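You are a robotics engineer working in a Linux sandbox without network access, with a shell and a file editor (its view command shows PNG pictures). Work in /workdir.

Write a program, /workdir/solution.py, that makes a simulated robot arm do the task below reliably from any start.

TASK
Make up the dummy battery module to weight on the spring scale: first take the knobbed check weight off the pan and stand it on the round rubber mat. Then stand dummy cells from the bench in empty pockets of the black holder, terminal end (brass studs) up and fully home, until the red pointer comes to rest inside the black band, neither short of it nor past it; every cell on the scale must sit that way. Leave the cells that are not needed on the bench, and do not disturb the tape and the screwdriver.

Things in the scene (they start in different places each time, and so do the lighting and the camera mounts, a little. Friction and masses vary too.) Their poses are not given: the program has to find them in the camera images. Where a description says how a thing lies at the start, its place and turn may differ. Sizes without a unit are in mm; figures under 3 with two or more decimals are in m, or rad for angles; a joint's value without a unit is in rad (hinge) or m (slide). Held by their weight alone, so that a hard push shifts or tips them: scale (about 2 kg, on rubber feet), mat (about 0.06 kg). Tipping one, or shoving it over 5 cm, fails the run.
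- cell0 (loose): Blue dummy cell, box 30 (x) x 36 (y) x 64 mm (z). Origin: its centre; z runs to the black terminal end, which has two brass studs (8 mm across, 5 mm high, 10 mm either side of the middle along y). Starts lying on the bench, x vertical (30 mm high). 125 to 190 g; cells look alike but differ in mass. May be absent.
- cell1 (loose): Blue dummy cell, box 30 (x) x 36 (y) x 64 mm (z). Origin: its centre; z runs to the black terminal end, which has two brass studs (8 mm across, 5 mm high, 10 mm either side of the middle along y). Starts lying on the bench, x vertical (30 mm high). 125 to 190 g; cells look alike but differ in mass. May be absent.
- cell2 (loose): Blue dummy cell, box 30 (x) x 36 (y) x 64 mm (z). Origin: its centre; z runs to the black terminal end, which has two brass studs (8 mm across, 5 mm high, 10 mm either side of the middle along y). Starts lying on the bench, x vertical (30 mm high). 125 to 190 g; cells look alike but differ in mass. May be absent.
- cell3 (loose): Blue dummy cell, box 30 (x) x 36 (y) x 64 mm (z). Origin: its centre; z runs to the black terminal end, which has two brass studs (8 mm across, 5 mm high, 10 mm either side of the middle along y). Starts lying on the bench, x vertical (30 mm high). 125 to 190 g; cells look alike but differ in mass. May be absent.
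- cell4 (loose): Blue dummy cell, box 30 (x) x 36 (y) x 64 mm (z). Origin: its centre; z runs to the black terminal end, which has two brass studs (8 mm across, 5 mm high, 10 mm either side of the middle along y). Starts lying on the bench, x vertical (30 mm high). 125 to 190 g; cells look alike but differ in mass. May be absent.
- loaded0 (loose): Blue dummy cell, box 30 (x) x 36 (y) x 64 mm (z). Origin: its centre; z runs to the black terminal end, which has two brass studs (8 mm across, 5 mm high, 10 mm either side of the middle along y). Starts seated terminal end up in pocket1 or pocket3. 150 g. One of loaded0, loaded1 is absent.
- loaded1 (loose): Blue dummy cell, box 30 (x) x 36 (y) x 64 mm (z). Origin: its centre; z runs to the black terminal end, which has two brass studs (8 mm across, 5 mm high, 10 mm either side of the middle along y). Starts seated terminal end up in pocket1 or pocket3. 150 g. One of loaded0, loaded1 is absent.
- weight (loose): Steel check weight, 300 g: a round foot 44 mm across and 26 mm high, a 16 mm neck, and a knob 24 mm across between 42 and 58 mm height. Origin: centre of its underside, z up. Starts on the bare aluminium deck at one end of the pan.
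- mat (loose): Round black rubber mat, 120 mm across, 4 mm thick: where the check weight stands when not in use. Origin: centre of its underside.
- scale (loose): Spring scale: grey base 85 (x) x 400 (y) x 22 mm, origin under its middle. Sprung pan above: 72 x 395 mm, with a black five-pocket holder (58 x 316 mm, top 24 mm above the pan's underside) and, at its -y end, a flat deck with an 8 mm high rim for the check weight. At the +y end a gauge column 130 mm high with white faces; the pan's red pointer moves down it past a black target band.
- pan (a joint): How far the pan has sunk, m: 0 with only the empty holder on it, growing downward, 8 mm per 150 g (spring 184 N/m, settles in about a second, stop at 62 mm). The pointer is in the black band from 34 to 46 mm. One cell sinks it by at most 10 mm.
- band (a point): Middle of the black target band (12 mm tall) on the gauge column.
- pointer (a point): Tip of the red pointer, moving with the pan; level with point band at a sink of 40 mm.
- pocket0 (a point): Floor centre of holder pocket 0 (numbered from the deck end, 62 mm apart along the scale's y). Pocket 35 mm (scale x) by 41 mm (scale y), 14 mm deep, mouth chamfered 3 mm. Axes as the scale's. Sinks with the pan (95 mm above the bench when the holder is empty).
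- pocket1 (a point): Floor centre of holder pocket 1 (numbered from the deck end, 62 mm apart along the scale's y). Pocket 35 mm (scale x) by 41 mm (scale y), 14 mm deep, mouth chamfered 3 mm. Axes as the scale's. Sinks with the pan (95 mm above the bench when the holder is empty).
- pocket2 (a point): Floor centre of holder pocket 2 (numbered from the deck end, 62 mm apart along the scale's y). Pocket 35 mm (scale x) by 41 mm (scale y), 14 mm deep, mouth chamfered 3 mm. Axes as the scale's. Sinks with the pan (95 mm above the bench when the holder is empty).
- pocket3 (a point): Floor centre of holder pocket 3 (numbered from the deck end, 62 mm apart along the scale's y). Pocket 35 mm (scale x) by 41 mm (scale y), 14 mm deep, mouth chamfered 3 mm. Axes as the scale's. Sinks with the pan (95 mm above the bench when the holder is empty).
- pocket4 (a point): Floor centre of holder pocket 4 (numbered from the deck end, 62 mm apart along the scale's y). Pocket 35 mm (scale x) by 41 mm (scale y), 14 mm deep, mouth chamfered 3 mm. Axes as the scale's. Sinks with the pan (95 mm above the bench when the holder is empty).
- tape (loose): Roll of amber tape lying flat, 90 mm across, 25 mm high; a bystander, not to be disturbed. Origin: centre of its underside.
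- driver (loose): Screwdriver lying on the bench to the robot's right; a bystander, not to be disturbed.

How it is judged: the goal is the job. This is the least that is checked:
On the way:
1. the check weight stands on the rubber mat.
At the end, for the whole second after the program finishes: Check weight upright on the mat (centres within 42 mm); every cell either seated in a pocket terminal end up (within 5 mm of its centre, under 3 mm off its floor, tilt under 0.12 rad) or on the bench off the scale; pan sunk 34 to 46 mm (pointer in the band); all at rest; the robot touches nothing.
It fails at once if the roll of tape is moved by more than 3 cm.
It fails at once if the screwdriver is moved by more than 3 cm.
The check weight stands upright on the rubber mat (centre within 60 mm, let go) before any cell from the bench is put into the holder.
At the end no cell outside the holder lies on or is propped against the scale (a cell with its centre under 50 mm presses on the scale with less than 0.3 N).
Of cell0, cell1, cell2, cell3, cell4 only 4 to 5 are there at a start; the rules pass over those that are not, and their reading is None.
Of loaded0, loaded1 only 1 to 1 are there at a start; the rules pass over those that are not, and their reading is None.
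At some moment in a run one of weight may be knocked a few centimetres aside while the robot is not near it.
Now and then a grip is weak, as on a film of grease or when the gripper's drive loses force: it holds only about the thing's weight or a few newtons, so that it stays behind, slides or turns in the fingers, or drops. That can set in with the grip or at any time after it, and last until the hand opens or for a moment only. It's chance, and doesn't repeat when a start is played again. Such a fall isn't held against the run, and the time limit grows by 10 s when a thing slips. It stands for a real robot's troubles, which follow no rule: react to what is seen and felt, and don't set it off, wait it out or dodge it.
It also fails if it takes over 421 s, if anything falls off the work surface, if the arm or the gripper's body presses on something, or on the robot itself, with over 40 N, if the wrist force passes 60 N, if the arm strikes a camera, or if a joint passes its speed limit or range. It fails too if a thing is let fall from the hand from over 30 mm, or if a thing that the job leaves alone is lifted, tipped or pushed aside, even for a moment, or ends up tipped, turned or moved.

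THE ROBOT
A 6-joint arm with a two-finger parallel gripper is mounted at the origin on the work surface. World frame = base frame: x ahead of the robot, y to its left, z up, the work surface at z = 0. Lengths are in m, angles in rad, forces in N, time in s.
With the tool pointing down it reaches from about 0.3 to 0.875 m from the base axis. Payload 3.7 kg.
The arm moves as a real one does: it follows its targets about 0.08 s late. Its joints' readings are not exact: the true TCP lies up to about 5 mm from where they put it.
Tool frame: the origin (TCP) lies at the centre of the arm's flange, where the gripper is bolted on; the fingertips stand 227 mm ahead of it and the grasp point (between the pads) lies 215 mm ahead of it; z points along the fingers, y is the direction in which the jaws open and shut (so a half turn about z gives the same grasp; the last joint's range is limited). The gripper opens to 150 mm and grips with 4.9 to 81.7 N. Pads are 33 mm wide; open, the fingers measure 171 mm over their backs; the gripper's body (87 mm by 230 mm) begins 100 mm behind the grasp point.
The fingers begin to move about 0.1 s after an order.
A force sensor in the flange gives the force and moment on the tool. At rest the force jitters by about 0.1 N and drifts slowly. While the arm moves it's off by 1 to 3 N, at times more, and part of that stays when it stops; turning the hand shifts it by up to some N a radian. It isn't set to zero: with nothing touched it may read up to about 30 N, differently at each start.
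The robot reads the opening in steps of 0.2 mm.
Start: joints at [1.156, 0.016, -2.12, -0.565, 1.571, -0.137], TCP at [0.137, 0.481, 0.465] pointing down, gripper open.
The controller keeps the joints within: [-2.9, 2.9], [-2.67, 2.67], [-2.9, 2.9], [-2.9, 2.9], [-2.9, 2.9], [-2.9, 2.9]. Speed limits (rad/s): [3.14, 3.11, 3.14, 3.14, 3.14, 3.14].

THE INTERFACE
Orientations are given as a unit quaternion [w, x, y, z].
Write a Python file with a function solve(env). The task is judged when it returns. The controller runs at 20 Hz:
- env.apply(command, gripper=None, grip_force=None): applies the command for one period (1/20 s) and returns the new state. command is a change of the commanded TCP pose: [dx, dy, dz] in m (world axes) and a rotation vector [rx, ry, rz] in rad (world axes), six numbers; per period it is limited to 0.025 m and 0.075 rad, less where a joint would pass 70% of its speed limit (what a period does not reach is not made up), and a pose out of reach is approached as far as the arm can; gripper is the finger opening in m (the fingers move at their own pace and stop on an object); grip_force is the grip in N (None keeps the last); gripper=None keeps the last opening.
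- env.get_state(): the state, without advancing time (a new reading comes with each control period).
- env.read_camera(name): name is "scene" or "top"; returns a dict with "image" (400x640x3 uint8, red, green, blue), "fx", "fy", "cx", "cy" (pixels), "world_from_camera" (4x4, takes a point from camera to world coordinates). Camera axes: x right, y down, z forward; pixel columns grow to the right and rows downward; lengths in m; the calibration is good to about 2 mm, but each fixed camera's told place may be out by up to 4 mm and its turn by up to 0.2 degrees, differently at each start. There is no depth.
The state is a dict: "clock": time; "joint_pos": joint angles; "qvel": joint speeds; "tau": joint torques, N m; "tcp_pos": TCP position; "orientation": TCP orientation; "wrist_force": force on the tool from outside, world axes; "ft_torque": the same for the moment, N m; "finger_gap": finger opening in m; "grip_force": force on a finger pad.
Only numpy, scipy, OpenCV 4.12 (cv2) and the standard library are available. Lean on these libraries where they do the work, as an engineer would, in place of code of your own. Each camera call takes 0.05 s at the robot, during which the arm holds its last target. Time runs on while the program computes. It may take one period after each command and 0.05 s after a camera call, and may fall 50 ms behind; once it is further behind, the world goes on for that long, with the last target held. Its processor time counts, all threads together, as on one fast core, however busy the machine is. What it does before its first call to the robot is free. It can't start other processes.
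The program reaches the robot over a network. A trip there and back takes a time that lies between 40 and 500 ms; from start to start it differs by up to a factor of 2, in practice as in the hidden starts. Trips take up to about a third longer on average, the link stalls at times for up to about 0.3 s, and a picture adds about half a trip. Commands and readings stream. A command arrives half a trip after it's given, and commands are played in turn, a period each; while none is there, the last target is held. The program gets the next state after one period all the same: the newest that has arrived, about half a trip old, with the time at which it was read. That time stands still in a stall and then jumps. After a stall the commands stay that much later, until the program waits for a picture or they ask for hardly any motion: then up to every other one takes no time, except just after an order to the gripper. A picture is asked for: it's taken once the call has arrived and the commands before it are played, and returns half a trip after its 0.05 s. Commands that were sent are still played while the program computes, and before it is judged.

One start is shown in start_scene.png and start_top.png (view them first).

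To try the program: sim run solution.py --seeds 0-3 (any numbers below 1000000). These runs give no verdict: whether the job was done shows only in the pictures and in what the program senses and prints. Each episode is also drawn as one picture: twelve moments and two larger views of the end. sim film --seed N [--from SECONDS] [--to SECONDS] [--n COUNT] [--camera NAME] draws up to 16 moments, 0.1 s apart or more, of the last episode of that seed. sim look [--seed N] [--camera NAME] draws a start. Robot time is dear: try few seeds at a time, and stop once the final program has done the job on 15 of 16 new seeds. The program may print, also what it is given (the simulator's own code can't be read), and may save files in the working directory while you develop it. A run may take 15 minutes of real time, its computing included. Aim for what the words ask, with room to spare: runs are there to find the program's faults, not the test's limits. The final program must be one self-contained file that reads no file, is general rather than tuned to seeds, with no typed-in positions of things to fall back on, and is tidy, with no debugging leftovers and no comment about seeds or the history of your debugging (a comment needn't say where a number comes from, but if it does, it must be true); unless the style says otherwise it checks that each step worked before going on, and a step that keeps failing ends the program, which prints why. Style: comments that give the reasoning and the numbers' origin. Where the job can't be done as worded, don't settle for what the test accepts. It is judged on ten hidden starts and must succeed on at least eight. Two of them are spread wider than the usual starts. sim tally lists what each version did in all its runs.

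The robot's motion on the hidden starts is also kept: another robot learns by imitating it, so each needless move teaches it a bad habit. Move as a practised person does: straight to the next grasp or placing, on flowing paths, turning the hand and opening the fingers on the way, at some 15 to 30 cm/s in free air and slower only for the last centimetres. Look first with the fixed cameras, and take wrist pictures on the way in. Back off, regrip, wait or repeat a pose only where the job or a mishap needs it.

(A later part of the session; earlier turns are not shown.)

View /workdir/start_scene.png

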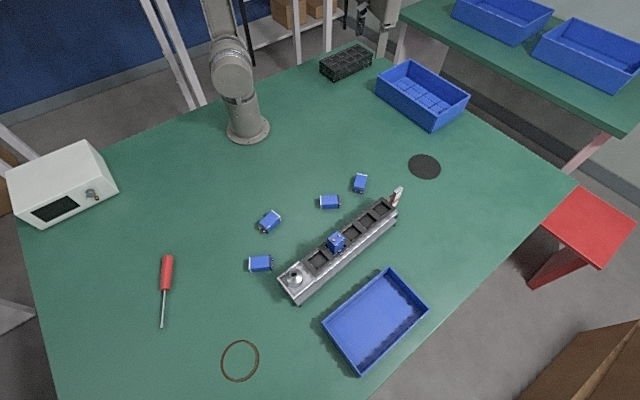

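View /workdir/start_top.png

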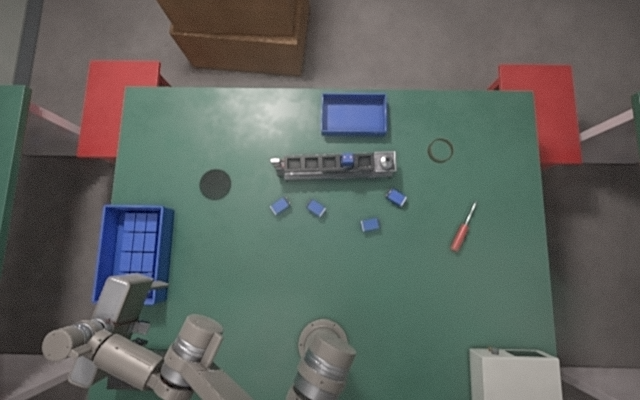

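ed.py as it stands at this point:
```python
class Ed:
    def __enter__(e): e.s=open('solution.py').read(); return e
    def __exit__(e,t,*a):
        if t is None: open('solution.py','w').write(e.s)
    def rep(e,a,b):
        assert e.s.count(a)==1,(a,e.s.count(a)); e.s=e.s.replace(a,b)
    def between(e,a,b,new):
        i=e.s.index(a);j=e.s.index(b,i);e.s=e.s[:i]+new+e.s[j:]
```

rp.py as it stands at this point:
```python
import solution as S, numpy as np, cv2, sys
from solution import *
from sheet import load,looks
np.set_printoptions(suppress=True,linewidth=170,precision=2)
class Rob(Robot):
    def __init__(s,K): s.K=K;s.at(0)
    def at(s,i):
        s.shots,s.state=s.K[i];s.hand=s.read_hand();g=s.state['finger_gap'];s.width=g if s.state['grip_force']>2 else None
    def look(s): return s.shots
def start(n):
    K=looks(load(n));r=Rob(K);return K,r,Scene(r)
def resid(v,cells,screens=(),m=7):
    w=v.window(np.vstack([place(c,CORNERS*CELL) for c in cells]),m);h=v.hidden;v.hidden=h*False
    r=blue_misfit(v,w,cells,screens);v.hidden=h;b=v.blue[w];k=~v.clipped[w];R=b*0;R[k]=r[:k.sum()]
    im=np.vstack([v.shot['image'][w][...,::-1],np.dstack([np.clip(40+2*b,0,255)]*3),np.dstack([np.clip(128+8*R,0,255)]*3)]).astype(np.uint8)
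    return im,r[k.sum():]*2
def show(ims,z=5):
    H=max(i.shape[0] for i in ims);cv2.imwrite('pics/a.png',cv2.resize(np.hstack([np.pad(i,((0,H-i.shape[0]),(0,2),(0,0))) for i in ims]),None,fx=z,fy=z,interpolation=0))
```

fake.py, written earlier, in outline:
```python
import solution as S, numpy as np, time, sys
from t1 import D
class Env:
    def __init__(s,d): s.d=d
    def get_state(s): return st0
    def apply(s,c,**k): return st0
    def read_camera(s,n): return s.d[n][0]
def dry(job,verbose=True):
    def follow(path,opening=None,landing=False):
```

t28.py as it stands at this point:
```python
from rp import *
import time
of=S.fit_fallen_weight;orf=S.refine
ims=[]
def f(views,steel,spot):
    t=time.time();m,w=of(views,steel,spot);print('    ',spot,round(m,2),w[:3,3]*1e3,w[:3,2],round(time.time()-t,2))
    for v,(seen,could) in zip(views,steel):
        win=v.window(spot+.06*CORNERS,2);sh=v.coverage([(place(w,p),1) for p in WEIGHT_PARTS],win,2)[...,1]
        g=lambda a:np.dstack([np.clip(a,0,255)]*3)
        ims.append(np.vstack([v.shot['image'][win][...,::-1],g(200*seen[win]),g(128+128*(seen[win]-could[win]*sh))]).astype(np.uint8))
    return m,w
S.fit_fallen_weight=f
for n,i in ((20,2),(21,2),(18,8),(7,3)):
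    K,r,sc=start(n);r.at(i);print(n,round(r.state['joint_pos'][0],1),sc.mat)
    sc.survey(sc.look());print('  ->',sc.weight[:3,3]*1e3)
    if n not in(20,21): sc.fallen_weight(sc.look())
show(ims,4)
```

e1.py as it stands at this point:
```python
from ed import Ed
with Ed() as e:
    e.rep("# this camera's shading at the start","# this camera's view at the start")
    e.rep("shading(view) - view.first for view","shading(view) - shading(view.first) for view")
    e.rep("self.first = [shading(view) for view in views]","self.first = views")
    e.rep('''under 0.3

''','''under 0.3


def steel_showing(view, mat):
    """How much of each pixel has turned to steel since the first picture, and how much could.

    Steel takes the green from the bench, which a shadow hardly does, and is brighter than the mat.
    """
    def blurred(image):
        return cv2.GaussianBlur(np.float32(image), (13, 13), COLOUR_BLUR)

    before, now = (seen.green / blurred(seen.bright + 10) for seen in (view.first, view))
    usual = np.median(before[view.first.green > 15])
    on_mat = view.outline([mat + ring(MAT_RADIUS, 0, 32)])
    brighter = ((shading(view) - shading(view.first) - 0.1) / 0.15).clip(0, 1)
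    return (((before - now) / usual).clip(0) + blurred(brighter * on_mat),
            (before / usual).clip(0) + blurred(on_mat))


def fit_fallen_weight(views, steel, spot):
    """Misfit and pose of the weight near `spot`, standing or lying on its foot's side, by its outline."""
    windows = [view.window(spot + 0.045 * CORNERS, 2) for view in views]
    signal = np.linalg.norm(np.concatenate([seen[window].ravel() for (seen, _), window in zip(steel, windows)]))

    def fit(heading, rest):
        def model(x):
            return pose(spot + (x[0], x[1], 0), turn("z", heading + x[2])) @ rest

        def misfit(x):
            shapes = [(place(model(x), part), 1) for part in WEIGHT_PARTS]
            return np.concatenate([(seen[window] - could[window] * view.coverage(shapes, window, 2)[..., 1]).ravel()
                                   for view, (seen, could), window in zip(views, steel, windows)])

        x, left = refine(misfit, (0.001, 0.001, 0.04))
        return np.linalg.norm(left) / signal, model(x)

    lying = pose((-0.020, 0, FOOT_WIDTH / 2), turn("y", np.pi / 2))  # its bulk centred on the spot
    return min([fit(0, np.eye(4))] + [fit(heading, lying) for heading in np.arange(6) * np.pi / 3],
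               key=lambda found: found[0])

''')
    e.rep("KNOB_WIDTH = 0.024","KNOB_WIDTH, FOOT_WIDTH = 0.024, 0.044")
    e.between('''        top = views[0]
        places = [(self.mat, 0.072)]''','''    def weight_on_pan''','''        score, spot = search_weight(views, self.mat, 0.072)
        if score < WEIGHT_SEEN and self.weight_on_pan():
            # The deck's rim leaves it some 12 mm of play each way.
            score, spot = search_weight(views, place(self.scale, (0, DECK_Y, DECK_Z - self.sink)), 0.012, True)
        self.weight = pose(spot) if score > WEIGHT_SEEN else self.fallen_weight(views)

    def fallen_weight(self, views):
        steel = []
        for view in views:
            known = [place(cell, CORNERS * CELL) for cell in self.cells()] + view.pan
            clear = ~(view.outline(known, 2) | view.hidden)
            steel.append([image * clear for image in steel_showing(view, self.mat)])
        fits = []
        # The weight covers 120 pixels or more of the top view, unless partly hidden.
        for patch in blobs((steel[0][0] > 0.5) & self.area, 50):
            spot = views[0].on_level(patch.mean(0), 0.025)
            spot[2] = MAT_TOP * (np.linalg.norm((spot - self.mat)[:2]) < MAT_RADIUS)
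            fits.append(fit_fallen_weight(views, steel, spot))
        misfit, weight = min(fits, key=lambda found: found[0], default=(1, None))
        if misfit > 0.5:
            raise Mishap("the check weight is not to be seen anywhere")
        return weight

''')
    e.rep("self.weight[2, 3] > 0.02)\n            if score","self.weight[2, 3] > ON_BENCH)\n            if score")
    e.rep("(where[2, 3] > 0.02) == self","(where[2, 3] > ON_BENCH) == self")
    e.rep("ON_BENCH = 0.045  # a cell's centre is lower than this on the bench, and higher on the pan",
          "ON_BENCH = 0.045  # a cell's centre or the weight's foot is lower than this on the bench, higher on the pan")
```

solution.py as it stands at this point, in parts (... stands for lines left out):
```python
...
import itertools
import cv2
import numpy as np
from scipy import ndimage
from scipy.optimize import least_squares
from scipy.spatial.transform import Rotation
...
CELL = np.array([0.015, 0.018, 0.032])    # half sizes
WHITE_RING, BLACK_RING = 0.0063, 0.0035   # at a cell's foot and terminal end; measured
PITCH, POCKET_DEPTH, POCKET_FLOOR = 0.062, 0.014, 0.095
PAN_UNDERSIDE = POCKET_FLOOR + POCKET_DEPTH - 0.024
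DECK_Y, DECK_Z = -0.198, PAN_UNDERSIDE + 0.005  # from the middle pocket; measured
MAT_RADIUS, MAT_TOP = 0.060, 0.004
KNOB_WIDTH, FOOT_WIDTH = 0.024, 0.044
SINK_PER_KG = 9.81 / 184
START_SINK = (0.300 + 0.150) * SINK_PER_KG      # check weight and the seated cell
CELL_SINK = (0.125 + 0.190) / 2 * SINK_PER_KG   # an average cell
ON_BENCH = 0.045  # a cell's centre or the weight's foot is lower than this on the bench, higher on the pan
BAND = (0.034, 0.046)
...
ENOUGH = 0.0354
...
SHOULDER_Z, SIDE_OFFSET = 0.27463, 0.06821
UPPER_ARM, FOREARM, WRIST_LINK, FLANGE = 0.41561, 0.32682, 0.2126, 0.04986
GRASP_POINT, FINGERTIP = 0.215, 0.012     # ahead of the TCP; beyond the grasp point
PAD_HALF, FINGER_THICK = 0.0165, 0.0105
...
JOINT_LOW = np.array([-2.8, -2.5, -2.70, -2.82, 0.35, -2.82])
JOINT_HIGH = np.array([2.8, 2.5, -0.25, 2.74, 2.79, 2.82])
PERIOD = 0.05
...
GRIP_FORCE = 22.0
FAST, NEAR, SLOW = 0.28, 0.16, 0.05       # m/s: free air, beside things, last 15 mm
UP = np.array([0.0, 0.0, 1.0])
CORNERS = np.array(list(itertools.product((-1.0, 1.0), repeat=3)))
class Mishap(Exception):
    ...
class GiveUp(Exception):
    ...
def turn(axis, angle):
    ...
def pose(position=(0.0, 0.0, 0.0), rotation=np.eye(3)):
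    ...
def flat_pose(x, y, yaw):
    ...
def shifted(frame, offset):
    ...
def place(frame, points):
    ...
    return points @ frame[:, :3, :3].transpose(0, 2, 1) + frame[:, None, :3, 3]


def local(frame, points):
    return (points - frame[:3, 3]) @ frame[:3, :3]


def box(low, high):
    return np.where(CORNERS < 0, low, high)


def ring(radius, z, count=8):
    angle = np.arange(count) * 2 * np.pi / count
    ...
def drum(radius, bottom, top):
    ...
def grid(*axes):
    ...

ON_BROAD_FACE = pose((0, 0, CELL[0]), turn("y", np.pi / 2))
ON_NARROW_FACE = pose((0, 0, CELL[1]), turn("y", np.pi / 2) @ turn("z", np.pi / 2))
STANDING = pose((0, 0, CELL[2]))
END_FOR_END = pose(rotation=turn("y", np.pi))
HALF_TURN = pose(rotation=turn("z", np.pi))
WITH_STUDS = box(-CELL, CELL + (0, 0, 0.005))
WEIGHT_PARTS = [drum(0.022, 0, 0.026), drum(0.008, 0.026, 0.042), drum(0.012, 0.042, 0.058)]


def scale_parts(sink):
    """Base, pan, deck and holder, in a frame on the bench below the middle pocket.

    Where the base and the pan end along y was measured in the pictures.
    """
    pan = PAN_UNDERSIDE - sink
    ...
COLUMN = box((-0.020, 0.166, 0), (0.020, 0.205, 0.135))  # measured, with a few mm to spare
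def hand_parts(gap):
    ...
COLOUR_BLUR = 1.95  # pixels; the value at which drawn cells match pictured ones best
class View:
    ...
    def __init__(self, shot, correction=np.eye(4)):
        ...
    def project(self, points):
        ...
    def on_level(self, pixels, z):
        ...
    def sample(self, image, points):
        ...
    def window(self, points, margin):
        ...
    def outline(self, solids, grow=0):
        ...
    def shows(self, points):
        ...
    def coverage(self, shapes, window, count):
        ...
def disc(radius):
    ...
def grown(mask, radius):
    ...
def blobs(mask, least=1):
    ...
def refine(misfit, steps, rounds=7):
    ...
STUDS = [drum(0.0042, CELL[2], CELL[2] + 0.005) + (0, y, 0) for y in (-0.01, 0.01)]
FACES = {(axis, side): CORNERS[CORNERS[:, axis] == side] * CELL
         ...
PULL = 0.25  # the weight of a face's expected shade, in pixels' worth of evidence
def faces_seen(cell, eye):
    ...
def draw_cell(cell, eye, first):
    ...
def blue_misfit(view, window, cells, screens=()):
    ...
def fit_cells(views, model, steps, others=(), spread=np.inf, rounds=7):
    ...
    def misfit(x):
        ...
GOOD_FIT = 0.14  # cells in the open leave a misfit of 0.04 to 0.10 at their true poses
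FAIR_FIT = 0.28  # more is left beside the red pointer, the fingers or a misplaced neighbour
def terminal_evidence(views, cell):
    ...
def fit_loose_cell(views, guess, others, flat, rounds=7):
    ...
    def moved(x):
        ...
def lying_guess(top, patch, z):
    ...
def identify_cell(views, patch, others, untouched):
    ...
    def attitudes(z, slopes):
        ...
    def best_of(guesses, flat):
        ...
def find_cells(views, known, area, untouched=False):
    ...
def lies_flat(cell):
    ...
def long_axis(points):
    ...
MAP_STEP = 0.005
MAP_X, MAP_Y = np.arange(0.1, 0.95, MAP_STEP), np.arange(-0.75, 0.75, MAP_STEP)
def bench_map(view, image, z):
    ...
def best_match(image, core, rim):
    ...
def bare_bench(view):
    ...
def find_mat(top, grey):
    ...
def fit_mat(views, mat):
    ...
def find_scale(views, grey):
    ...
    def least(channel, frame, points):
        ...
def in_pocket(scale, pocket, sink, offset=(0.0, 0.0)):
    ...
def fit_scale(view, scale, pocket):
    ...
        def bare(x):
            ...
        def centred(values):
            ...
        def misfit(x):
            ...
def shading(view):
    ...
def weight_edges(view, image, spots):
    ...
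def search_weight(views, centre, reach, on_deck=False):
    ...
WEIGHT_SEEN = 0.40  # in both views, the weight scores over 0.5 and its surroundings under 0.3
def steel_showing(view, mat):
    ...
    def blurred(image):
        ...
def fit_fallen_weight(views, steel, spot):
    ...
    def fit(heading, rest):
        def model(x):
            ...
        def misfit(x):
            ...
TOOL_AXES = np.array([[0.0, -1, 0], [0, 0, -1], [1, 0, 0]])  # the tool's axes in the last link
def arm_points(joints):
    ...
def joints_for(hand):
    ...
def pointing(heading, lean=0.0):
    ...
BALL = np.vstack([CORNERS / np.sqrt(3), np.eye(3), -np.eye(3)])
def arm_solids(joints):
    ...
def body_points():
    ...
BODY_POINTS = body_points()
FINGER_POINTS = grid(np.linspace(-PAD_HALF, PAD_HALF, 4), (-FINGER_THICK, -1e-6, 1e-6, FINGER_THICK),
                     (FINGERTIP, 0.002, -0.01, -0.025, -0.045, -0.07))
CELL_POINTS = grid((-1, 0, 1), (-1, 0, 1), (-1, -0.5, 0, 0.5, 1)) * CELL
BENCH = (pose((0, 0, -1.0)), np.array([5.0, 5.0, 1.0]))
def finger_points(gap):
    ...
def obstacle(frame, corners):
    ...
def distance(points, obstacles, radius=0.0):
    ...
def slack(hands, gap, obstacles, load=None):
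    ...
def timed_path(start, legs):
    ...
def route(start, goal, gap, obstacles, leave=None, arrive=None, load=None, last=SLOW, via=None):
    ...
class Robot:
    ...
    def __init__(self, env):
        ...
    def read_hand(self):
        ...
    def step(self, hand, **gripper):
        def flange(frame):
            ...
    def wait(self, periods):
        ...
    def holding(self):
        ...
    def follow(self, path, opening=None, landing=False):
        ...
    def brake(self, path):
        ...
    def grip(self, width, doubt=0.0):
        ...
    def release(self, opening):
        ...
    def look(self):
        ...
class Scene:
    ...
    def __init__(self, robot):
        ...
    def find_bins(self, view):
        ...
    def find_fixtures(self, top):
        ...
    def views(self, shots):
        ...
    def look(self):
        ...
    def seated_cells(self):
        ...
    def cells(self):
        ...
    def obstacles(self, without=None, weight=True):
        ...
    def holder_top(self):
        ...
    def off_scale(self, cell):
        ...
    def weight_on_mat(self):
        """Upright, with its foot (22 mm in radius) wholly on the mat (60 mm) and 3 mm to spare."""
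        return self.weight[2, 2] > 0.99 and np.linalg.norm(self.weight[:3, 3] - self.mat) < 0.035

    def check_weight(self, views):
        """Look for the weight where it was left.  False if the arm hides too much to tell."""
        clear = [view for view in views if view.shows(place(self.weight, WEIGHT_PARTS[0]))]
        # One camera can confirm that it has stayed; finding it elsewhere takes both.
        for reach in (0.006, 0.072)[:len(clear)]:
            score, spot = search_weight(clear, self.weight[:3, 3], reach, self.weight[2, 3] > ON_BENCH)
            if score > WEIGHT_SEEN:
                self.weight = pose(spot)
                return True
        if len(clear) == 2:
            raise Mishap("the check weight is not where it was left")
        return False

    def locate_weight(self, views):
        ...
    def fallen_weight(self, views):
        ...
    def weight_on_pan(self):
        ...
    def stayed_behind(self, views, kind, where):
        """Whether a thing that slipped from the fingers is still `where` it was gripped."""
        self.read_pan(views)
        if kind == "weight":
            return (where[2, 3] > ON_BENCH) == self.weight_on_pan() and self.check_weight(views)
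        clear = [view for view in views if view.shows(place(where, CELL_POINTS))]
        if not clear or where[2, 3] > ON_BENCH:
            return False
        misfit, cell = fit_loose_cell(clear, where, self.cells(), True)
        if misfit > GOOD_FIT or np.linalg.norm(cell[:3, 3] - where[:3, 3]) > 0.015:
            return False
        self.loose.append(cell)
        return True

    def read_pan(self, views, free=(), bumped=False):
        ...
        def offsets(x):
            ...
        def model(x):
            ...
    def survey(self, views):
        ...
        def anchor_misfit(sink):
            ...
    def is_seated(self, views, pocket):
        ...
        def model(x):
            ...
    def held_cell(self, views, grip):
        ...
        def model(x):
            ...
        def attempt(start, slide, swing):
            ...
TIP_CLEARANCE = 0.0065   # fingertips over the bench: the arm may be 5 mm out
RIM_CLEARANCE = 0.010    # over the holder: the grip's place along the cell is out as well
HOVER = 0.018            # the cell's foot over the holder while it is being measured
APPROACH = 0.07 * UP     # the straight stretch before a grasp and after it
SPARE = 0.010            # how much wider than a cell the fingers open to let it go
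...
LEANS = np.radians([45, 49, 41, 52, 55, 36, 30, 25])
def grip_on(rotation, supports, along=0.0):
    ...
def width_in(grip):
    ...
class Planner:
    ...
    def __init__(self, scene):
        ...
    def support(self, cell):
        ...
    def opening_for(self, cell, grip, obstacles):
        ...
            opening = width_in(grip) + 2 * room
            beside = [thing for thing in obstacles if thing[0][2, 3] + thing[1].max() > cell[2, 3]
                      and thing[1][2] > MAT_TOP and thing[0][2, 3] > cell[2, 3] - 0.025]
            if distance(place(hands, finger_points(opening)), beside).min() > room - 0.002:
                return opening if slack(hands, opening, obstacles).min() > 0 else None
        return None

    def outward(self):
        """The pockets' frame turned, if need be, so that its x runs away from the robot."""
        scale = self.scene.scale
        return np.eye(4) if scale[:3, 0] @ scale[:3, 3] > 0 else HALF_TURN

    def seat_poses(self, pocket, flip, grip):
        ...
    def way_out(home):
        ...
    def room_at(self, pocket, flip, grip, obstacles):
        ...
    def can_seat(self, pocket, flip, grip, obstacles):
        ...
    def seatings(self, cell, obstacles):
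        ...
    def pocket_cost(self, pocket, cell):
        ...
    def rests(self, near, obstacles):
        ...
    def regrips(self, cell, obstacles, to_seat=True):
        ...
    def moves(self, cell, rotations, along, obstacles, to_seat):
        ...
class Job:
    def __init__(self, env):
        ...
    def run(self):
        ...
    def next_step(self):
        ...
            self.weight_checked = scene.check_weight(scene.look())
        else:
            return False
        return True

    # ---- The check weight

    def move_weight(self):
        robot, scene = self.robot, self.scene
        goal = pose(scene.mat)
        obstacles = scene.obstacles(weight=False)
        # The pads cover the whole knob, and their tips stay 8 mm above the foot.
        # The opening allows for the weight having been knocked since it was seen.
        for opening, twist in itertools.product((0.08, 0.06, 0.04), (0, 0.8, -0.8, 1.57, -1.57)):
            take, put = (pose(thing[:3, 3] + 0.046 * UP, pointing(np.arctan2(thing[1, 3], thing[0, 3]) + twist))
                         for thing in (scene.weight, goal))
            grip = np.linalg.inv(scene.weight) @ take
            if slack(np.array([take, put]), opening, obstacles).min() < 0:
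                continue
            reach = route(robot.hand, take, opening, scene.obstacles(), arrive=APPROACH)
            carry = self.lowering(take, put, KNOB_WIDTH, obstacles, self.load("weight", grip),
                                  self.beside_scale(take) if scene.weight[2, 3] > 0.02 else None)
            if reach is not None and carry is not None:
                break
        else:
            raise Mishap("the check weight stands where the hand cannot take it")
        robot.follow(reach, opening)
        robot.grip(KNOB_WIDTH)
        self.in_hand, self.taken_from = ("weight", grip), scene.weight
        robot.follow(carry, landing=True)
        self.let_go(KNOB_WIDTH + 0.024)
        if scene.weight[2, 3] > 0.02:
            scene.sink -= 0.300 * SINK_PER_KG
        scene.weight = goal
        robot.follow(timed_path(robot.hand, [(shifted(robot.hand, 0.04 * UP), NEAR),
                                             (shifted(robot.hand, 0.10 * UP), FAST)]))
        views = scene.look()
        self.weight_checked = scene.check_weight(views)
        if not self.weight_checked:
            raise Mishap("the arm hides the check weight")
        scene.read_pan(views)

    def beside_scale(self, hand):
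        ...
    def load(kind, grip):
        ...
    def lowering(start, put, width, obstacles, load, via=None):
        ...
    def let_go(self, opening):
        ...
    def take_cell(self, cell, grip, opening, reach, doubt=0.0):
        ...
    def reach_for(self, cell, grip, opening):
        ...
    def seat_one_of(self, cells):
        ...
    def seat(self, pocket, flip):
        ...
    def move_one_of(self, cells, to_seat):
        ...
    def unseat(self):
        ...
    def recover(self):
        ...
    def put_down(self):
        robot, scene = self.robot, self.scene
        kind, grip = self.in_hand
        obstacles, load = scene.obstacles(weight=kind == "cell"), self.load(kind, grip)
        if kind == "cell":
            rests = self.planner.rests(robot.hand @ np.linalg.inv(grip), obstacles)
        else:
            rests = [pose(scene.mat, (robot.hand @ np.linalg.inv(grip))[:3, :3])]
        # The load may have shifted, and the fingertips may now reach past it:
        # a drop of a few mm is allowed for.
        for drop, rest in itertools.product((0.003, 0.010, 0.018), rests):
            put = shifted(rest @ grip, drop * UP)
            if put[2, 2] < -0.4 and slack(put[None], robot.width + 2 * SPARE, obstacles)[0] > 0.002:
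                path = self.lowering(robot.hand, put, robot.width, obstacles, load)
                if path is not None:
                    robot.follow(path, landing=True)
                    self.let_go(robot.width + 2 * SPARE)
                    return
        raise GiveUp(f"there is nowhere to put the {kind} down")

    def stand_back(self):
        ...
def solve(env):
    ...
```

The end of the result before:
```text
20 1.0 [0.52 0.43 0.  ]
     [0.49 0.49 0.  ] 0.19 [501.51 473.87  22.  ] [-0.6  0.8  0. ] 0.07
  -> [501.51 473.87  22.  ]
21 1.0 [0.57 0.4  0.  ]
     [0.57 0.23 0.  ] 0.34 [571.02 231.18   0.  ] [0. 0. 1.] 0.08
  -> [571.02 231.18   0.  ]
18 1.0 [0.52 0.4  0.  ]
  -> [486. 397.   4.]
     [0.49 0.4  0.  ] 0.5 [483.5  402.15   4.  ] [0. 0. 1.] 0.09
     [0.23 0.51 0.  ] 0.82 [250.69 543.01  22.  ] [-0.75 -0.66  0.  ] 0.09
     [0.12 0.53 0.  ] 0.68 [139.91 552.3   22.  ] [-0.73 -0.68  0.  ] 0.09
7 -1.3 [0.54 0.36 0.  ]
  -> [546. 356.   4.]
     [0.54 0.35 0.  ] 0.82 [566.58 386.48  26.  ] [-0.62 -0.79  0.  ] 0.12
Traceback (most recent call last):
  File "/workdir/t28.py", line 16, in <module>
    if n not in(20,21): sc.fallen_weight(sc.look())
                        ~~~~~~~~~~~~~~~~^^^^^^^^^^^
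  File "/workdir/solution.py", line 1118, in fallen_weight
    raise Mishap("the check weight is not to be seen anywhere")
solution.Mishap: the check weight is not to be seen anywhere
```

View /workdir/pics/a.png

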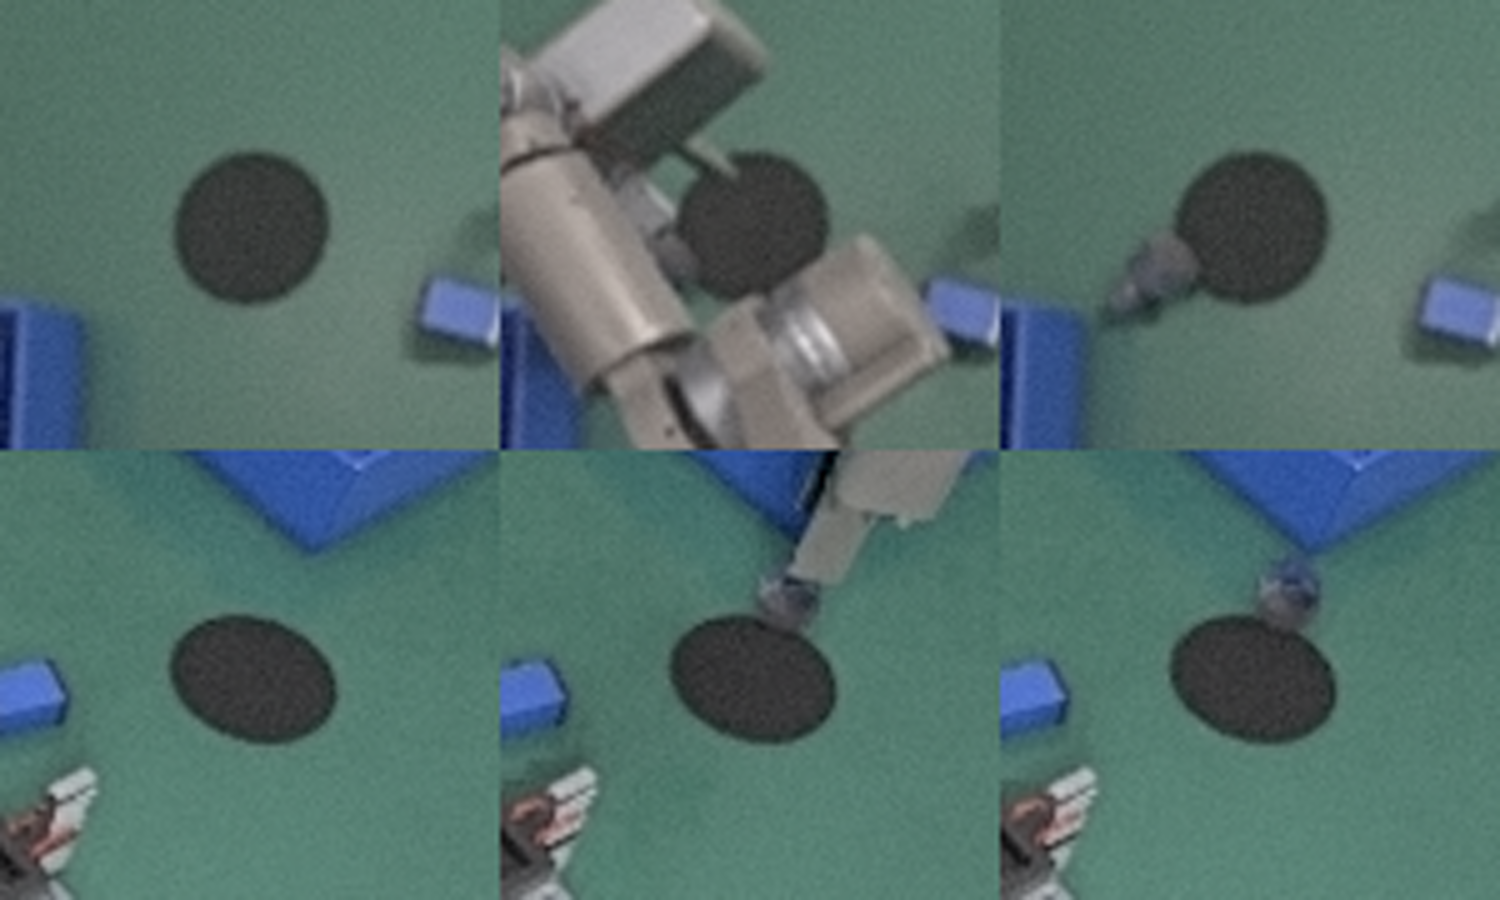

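```bash
cd /workdir && sed -i 's/    if n not in(20,21): sc.fallen_weight(sc.look())/    try: n in(20,21) or sc.fallen_weight(sc.look())\n    except Mishap: pass/' t28.py; python3 t28.py >/dev/null
```

View /workdir/pics/a.png

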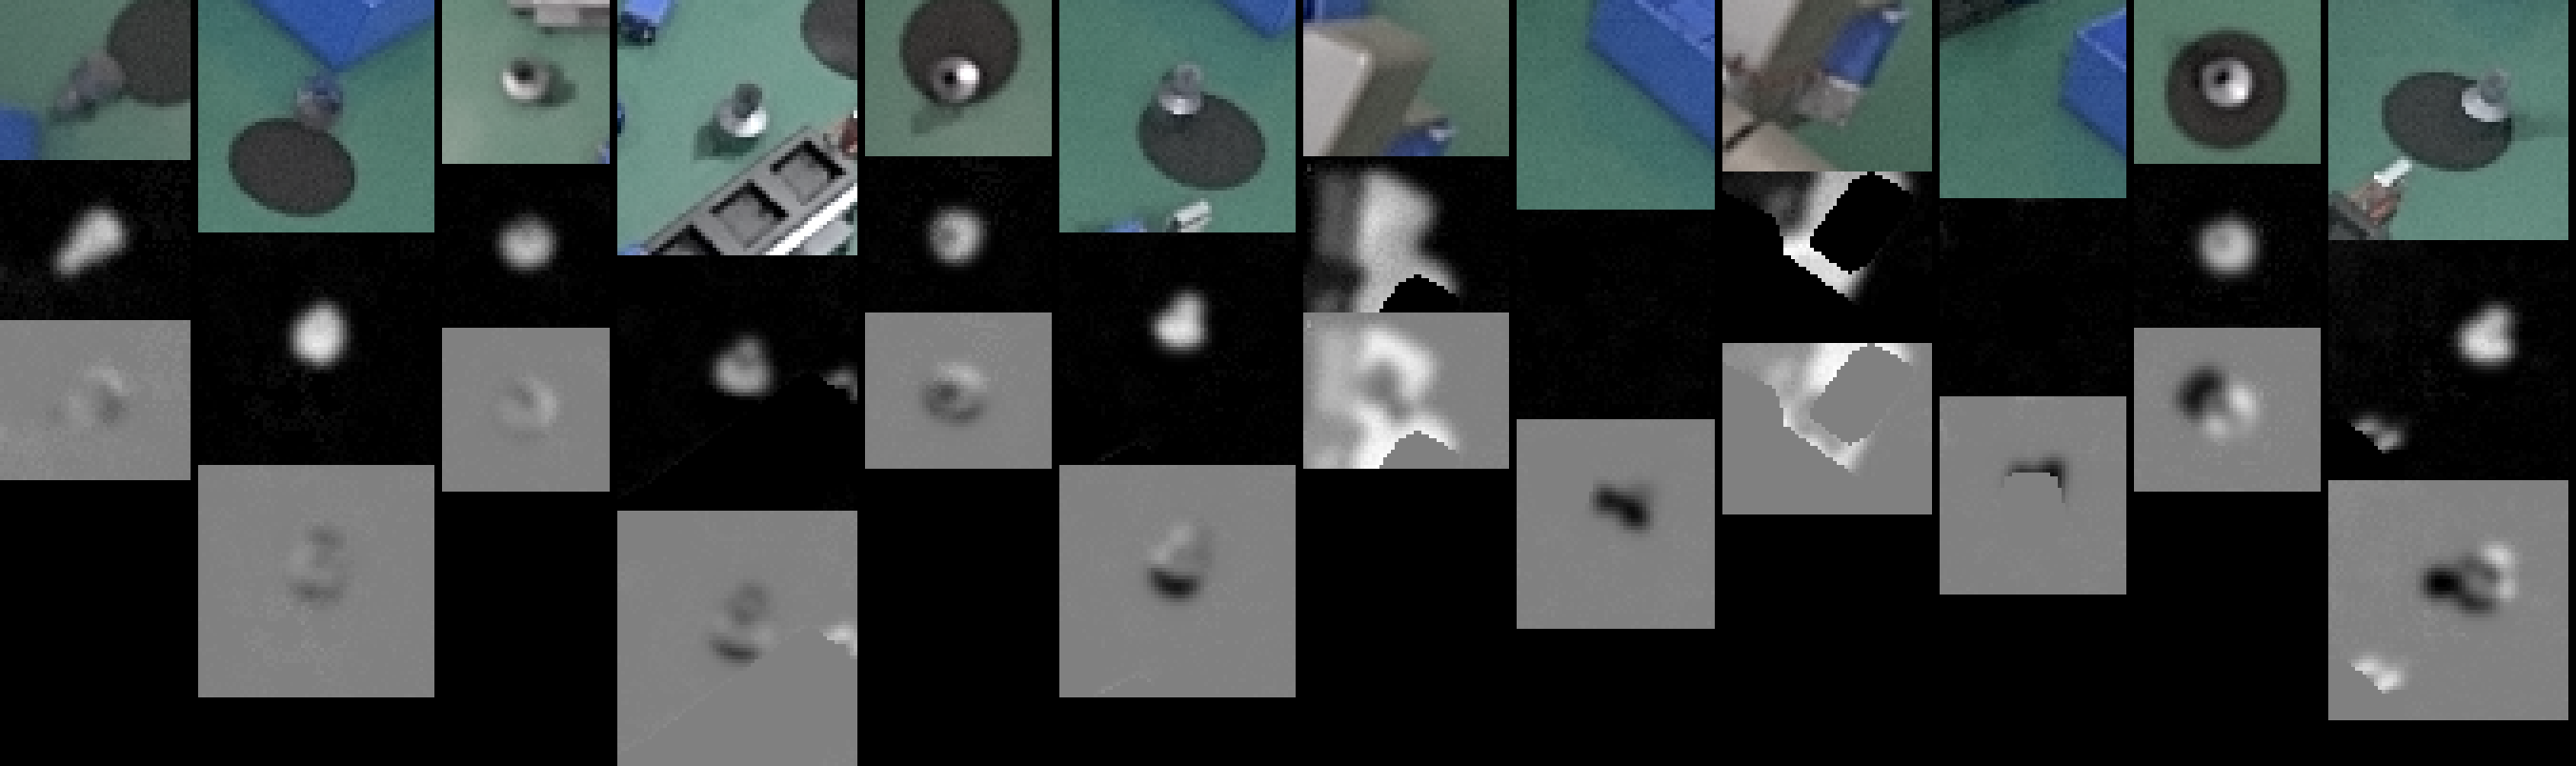

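```bash
cd /workdir && cat > e1.py <<'E'
from ed import Ed
with Ed() as e:
    e.between('''    def fit(heading, rest):''','''        return np.linalg.norm(left)''','''    def fit(heading, rest):
        def model(x):
            return pose(spot + (x[0], x[1], 0), turn("z", heading + x[2])) @ rest

        def misfit(x):
            shapes = [(place(model(x), part), 1) for part in WEIGHT_PARTS]
            parts = [(seen[window] - could[window] * view.coverage(shapes, window, 2)[..., 1]).ravel()
                     for view, (seen, could), window in zip(views, steel, windows)]
            return np.concatenate(parts + [x[2:]])  # the last keeps a standing weight from spinning

        x, left = refine(misfit, (0.001, 0.001, 0.04))
''')
E
python3 e1.py; python3 t28.py
```

```text
20 1.0 [0.52 0.43 0.  ]
     [0.49 0.49 0.  ] 0.19 [501.52 473.76  22.  ] [-0.6  0.8  0. ] 0.08
  -> [501.52 473.76  22.  ]
21 1.0 [0.57 0.4  0.  ]
     [0.57 0.23 0.  ] 0.35 [570.93 231.36   0.  ] [0. 0. 1.] 0.07
  -> [570.93 231.36   0.  ]
18 1.0 [0.52 0.4  0.  ]
  -> [486. 397.   4.]
     [0.49 0.4  0.  ] 0.5 [483.6  402.44   4.  ] [0. 0. 1.] 0.08
     [0.23 0.51 0.  ] 0.82 [252.21 542.73  22.  ] [-0.77 -0.63  0.  ] 0.08
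     [0.12 0.53 0.  ] 0.68 [139.98 552.13  22.  ] [-0.73 -0.68  0.  ] 0.07
7 -1.3 [0.54 0.36 0.  ]
  -> [546. 356.   4.]
     [0.54 0.35 0.  ] 0.82 [567.42 385.36  26.  ] [-0.64 -0.77  0.  ] 0.1
```

```bash
cd /workdir && cat > t29.py <<'E'
from rp import *
K,r,sc=start(7);r.at(3);sc.survey(sc.look());V=sc.look()
print(search_weight(V,sc.mat,.072),[search_weight([v],sc.mat,.072) for v in V])
ims=[]
for v in V:
    seen,could=steel_showing(v,sc.mat);w=sc.weight;win=v.window(sc.mat+.06*CORNERS,2);sh=v.coverage([(place(w,p),1) for p in WEIGHT_PARTS],win,2)[...,1]
    g=lambda a:np.dstack([np.clip(a,0,255)]*3)
    ims.append(np.vstack([v.shot['image'][win][...,::-1],g(200*seen[win]),g(200*could[win]*sh)]).astype(np.uint8))
    print(seen[win].sum(),(could[win]*sh).sum())
show(ims,6)
E
python3 t29.py
```

View /workdir/pics/a.png

```text
(np.float64(0.40322269304598046), array([0.55, 0.36, 0.  ])) [(np.float64(0.8658270048630573), array([0.55, 0.36, 0.  ])), (np.float64(0.6098885082532988), array([0.56, 0.38, 0.  ]))]
157.93024 128.27122
273.5098 227.90906
```

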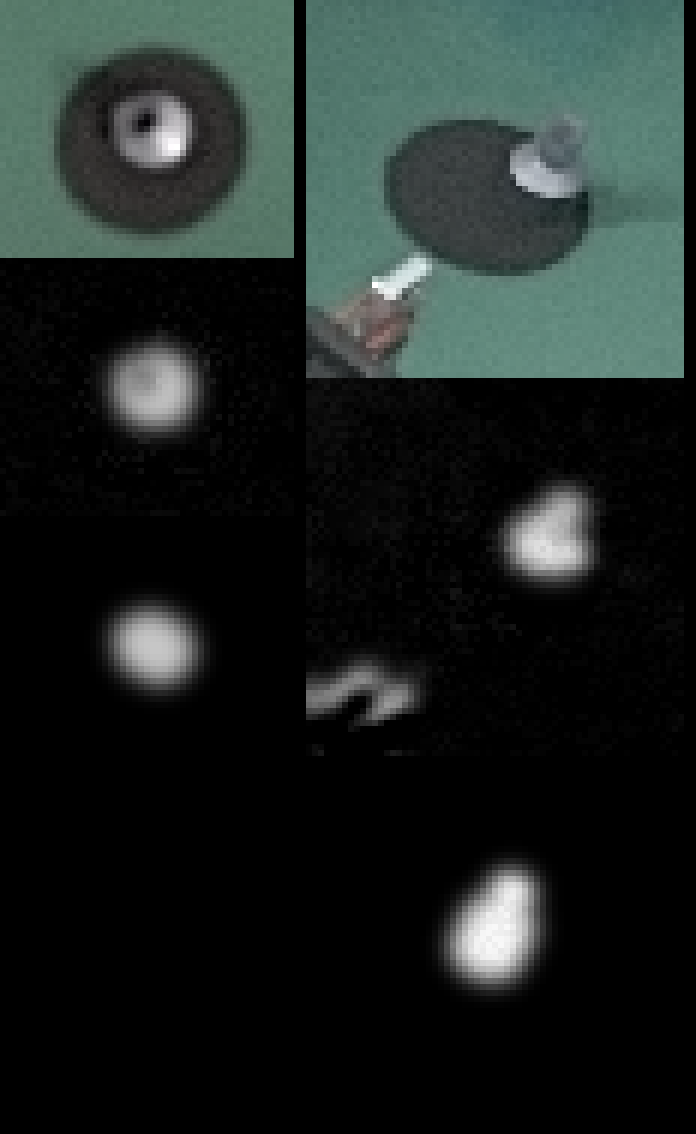

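```bash
cd /workdir && cat > e1.py <<'E'
from ed import Ed
with Ed() as e:
    e.between('''    def move_weight(self):''','''        robot.follow(timed_path(robot.hand, [(shifted(robot.hand, 0.04 * UP), NEAR),''','''    def move_weight(self):
        robot, scene = self.robot, self.scene
        obstacles = scene.obstacles(weight=False)
        on_deck = scene.weight[2, 3] > ON_BENCH
        for grip, width, opening, put in self.planner.weight_grips():
            take = scene.weight @ grip
            if slack(np.array([take, put]), opening, obstacles).min() < 0:
                continue
            reach = route(robot.hand, take, opening, scene.obstacles(), arrive=APPROACH)
            carry = self.lowering(take, put, width, obstacles, self.load("weight", grip),
                                  self.beside_scale(take) if on_deck else None)
            if reach is not None and carry is not None:
                break
        else:
            raise Mishap("the check weight is where the hand cannot take it")
        robot.follow(reach, opening)
        robot.grip(width)
        self.in_hand, self.taken_from = ("weight", grip), scene.weight
        robot.follow(carry, landing=True)
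        self.let_go(width + 0.024)
        if on_deck:
            scene.sink -= 0.300 * SINK_PER_KG
        scene.weight = pose(scene.mat)
''')
    e.rep('''    def outward(self):''','''    def weight_grips(self):
        """Yield (grip, width, opening, the hand's pose on the mat): the ways to take the check weight."""
        weight, mat = self.scene.weight, self.scene.mat
        here, there = (np.arctan2(spot[1], spot[0]) for spot in (weight[:3, 3], mat))
        twists = (0, 0.8, -0.8, 1.57, -1.57)
        if weight[2, 2] > 0.99:
            # The pads cover the whole knob, and their tips stay 8 mm above the foot.
            # The opening allows for the weight having been knocked since it was seen.
            for opening, twist in itertools.product((0.08, 0.06, 0.04), twists):
                grip = pose(0.046 * UP, weight[:3, :3].T @ pointing(here + twist))
                yield grip, KNOB_WIDTH, opening, pose(mat + 0.046 * UP, pointing(there + twist))
            return
        # Fallen over, it is taken by the foot and turned upright like a cell.  Its
        # pose is less sure, so it is let go 3 mm higher.
        for lean, flip in itertools.product(np.radians([45, 60, 75]), (np.eye(4), HALF_TURN)):
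            grip = pose((-0.005, 0, 0.027), pointing(0, lean)) @ flip
            for twist in twists:
                yield grip, FOOT_WIDTH, 0.07, pose(mat + 0.003 * UP, turn("z", there + twist)) @ grip

    def outward(self):''')
    e.rep("""            rests = [pose(scene.mat, (robot.hand @ np.linalg.inv(grip))[:3, :3])]""",
"""            rests = [pose(scene.mat, turn("z", yaw)) for yaw in np.arange(8) * np.pi / 4]
            rests.sort(key=lambda rest: -np.sum((rest @ grip * robot.hand)[:3, :3]))  # least turn first""")
    e.rep("""return (where[2, 3] > ON_BENCH) == self.weight_on_pan() and self.check_weight(views)""",
          """upright, on_deck = where[2, 2] > 0.99, where[2, 3] > ON_BENCH
            return upright and on_deck == self.weight_on_pan() and self.check_weight(views)""")
E
python3 e1.py; python3 fake.py | grep "^    " | head -4; cat > t30.py <<'E'
from fake import *
S.print=lambda *a:None
rng=np.random.default_rng(0);ok=0;bad=[]
for k in range(60):
    job=S.Job(Env(D[k%12]));sc=job.scene;sc.sink=.008
    while 1:
        sc.weight=S.flat_pose(rng.uniform(.45,.62),rng.uniform(-.2,.5),rng.uniform(-3.14,3.14))@S.pose((0,0,.022),S.turn('y',np.pi/2))
        if S.distance(S.place(sc.weight,np.vstack(S.WEIGHT_PARTS))[None],sc.obstacles(weight=False))[0]>0:break
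    w=sc.weight;r=job.robot
    def follow(path,opening=None,landing=False): r.hand=path[-1]
    r.follow=follow;r.grip=lambda w:0;r.release=lambda o:0;sc.look=lambda:0;sc.check_weight=lambda v:1;sc.read_pan=lambda v:0
    try: job.move_weight();ok+=1
    except S.Mishap: bad.append(np.r_[S.local(sc.scale,w[:3,3])[:2],np.arctan2(w[1,2],w[0,2])].round(2).tolist())
print(ok,bad)
job=S.Job(Env(D[0]));sc=job.scene;sc.weight=S.pose((.5015,.474,.022),S.turn('z',np.arctan2(.8,-.6))@S.turn('y',np.pi/2));sc.mat=np.array([.52,.43,.004])
for g,w,o,p in job.planner.weight_grips(): print(S.slack(np.array([sc.weight@g,p]),o,sc.obstacles(weight=False)).round(4))
E
python3 t30.py
```

```text
    ([(45, 60), (45, 60), (45, 60), (38, 60)], [0.01, 0.04, 0.04, 0.04, 0.02], 42.0)
    ([(45, 60), (38, 60), (45, 60), (45, 60)], [0.02, 0.04, 0.02, 0.02, 0.02], 40.5)
    ([(45, 60), (45, 54), (45, 60), (0, 60), (45, 60)], [0.01, 0.05, 0.05, 0.05, 0.09, 0.04], 44.9)
    ([(45, 60), (45, 60), (38, 60), (0, 60), (41, 60)], [0.02, 0.06, 0.05, 0.03, 0.09, 0.03], 44.0)
25 [[-0.16, 0.38, 0.26], [-0.16, 0.06, -2.96], [-0.08, 0.19, -1.19], [-0.12, 0.13, -1.12], [-0.12, -0.12, -0.31], [-0.11, -0.02, 1.08], [-0.07, 0.14, 1.62], [-0.03, 0.45, -3.05], [-0.07, 0.5, 2.45], [-0.07, 0.16, -1.68], [-0.06, 0.39, -1.47], [-0.15, 0.32, 0.72], [-0.17, 0.38, -2.72], [-0.09, 0.23, -1.33], [-0.07, 0.06, 2.07], [-0.15, 0.08, -2.65], [-0.09, 0.02, 1.27], [-0.11, 0.42, 1.73], [-0.1, -0.06, 0.16], [-0.1, -0.11, 3.03], [-0.11, -0.22, 1.71], [-0.18, 0.03, -2.75], [-0.06, 0.17, 1.82], [-0.16, 0.41, 1.89], [-0.04, 0.33, -0.09], [-0.15, 0.08, 0.26], [-0.2, 0.05, -3.14], [-0.08, -0.02, 1.68], [-0.06, 0.22, -2.37], [-0.06, 0.14, 2.05], [-0.12, -0.07, -0.68], [-0.07, 0.01, -2.04], [-0.11, 0.09, -1.07], [-0.07, 0.18, -1.74], [-0.09, -0.22, 1.34]]
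[-0.0239  0.0068]
[-0.0239  0.0068]
[-0.0239 -0.0095]
[-0.0239  0.0068]
[-0.0239 -0.0132]
[-1. -1.]
[-0.0416  0.0068]
[-0.0416 -0.0095]
[-0.0416  0.0068]
[-0.0416  0.004 ]
[-1. -1.]
[-0.0014 -0.0061]
[-0.0014 -0.04  ]
[-0.0014  0.0067]
[-0.0014 -0.0356]
[-1. -1.]
[-0.0139 -0.0061]
[-0.0139 -0.04  ]
[-0.0139  0.0067]
[-0.0139 -0.0147]
[-1. -1.]
[ 0.0081 -0.1097]
[ 0.0081 -0.1458]
[ 0.0081 -0.0109]
[ 0.0081 -0.0507]
[-1. -1.]
[ 0.0081 -0.1097]
[ 0.0081 -0.1458]
[ 0.0081 -0.0109]
[ 0.0081 -0.0477]
```

```bash
cd /workdir && cat > e1.py <<'E'
from ed import Ed
with Ed() as e:
    e.between('''    def weight_grips(self):''','''    def outward(self):''','''    def weight_grips(self):
        """Yield (grip, width, opening, rest): the ways to take the check weight to the mat."""
        weight, mat = self.scene.weight, self.scene.mat
        here, there = (np.arctan2(spot[1], spot[0]) for spot in (weight[:3, 3], mat))
        twists = (0, 0.8, -0.8, 1.57, -1.57)
        if upright(weight):
            # The pads cover the whole knob, and their tips stay 8 mm above the foot.
            # The opening allows for the weight having been knocked since it was seen.
            for opening, twist in itertools.product((0.08, 0.06, 0.04), twists):
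                grip = pose(0.046 * UP, weight[:3, :3].T @ pointing(here + twist))
                yield grip, KNOB_WIDTH, opening, pose(mat, turn("z", there - here) @ weight[:3, :3])
            return
        # Fallen over, it is taken by the foot and turned upright like a cell or, where
        # the hand cannot lean so, first laid on the mat with its knob towards the robot.
        # Its pose is less sure, so it is let go 3 mm higher.
        for leans, rest in (((45, 60), np.eye(4)), ((90, 65, 115), HALF_TURN @ WEIGHT_LYING)):
            for lean, flip, twist in itertools.product(np.radians(leans), (np.eye(4), HALF_TURN), twists):
                grip = pose((-0.005, 0, 0.013 + 0.02 * max(np.cos(lean), 0)), pointing(0, lean)) @ flip
                yield grip, FOOT_WIDTH, 0.066, pose(mat + 0.003 * UP, turn("z", there + twist)) @ rest

''')
    e.rep('''        for grip, width, opening, put in self.planner.weight_grips():
            take = scene.weight @ grip
''','''        for grip, width, opening, rest in self.planner.weight_grips():
            take, put = scene.weight @ grip, rest @ grip
''')
    e.rep("""        scene.weight = pose(scene.mat)
""","""        scene.weight = rest
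        if not upright(rest):  # it may have rolled
            self.recover()
            return
""")
    e.rep("""upright, on_deck = where[2, 2] > 0.99, where[2, 3] > ON_BENCH
            return upright and on_deck == self.weight_on_pan()""","""on_deck = where[2, 3] > ON_BENCH
            return upright(where) and on_deck == self.weight_on_pan()""")
    e.rep("return self.weight[2, 2] > 0.99 and","return upright(self.weight) and")
    e.rep("""def box(low, high):""","""def upright(frame):
    return frame[2, 2] > 0.99


def box(low, high):""")
    e.rep("""    lying = pose((-0.020, 0, FOOT_WIDTH / 2), turn("y", np.pi / 2))  # its bulk centred on the spot
""","")
    e.rep("fit(heading, lying)","fit(heading, WEIGHT_LYING)")
    e.rep("""0.042, 0.058)]
""","""0.042, 0.058)]
WEIGHT_LYING = pose((-0.020, 0, FOOT_WIDTH / 2), turn("y", np.pi / 2))  # with its bulk over the origin
""")
    e.rep("search_weight(clear, self.weight[:3, 3], reach,","search_weight(clear, self.weight[:3, 3], reach,")
E
python3 e1.py; python3 fake.py | grep "^    " | head -3; sed -i 's/    try: job.move_weight();ok+=1/    job.recover=lambda:0\n    try: job.move_weight();S.upright(sc.weight) or job.move_weight();assert S.upright(sc.weight);ok+=1/; $d' t30.py;  python3 t30.py
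```

```text
    ([(45, 60), (45, 60), (45, 60), (38, 60)], [0.01, 0.03, 0.03, 0.03, 0.02], 42.0)
    ([(45, 60), (38, 60), (45, 60), (45, 60)], [0.01, 0.03, 0.02, 0.02, 0.02], 40.5)
    ([(45, 60), (45, 54), (45, 60), (0, 60), (45, 60)], [0.01, 0.05, 0.05, 0.05, 0.09, 0.04], 44.9)
Traceback (most recent call last):
  File "/workdir/t30.py", line 13, in <module>
    try: job.move_weight();S.upright(sc.weight) or job.move_weight();assert S.upright(sc.weight);ok+=1
                                                                            ~~~~~~~~~^^^^^^^^^^^
AssertionError
```

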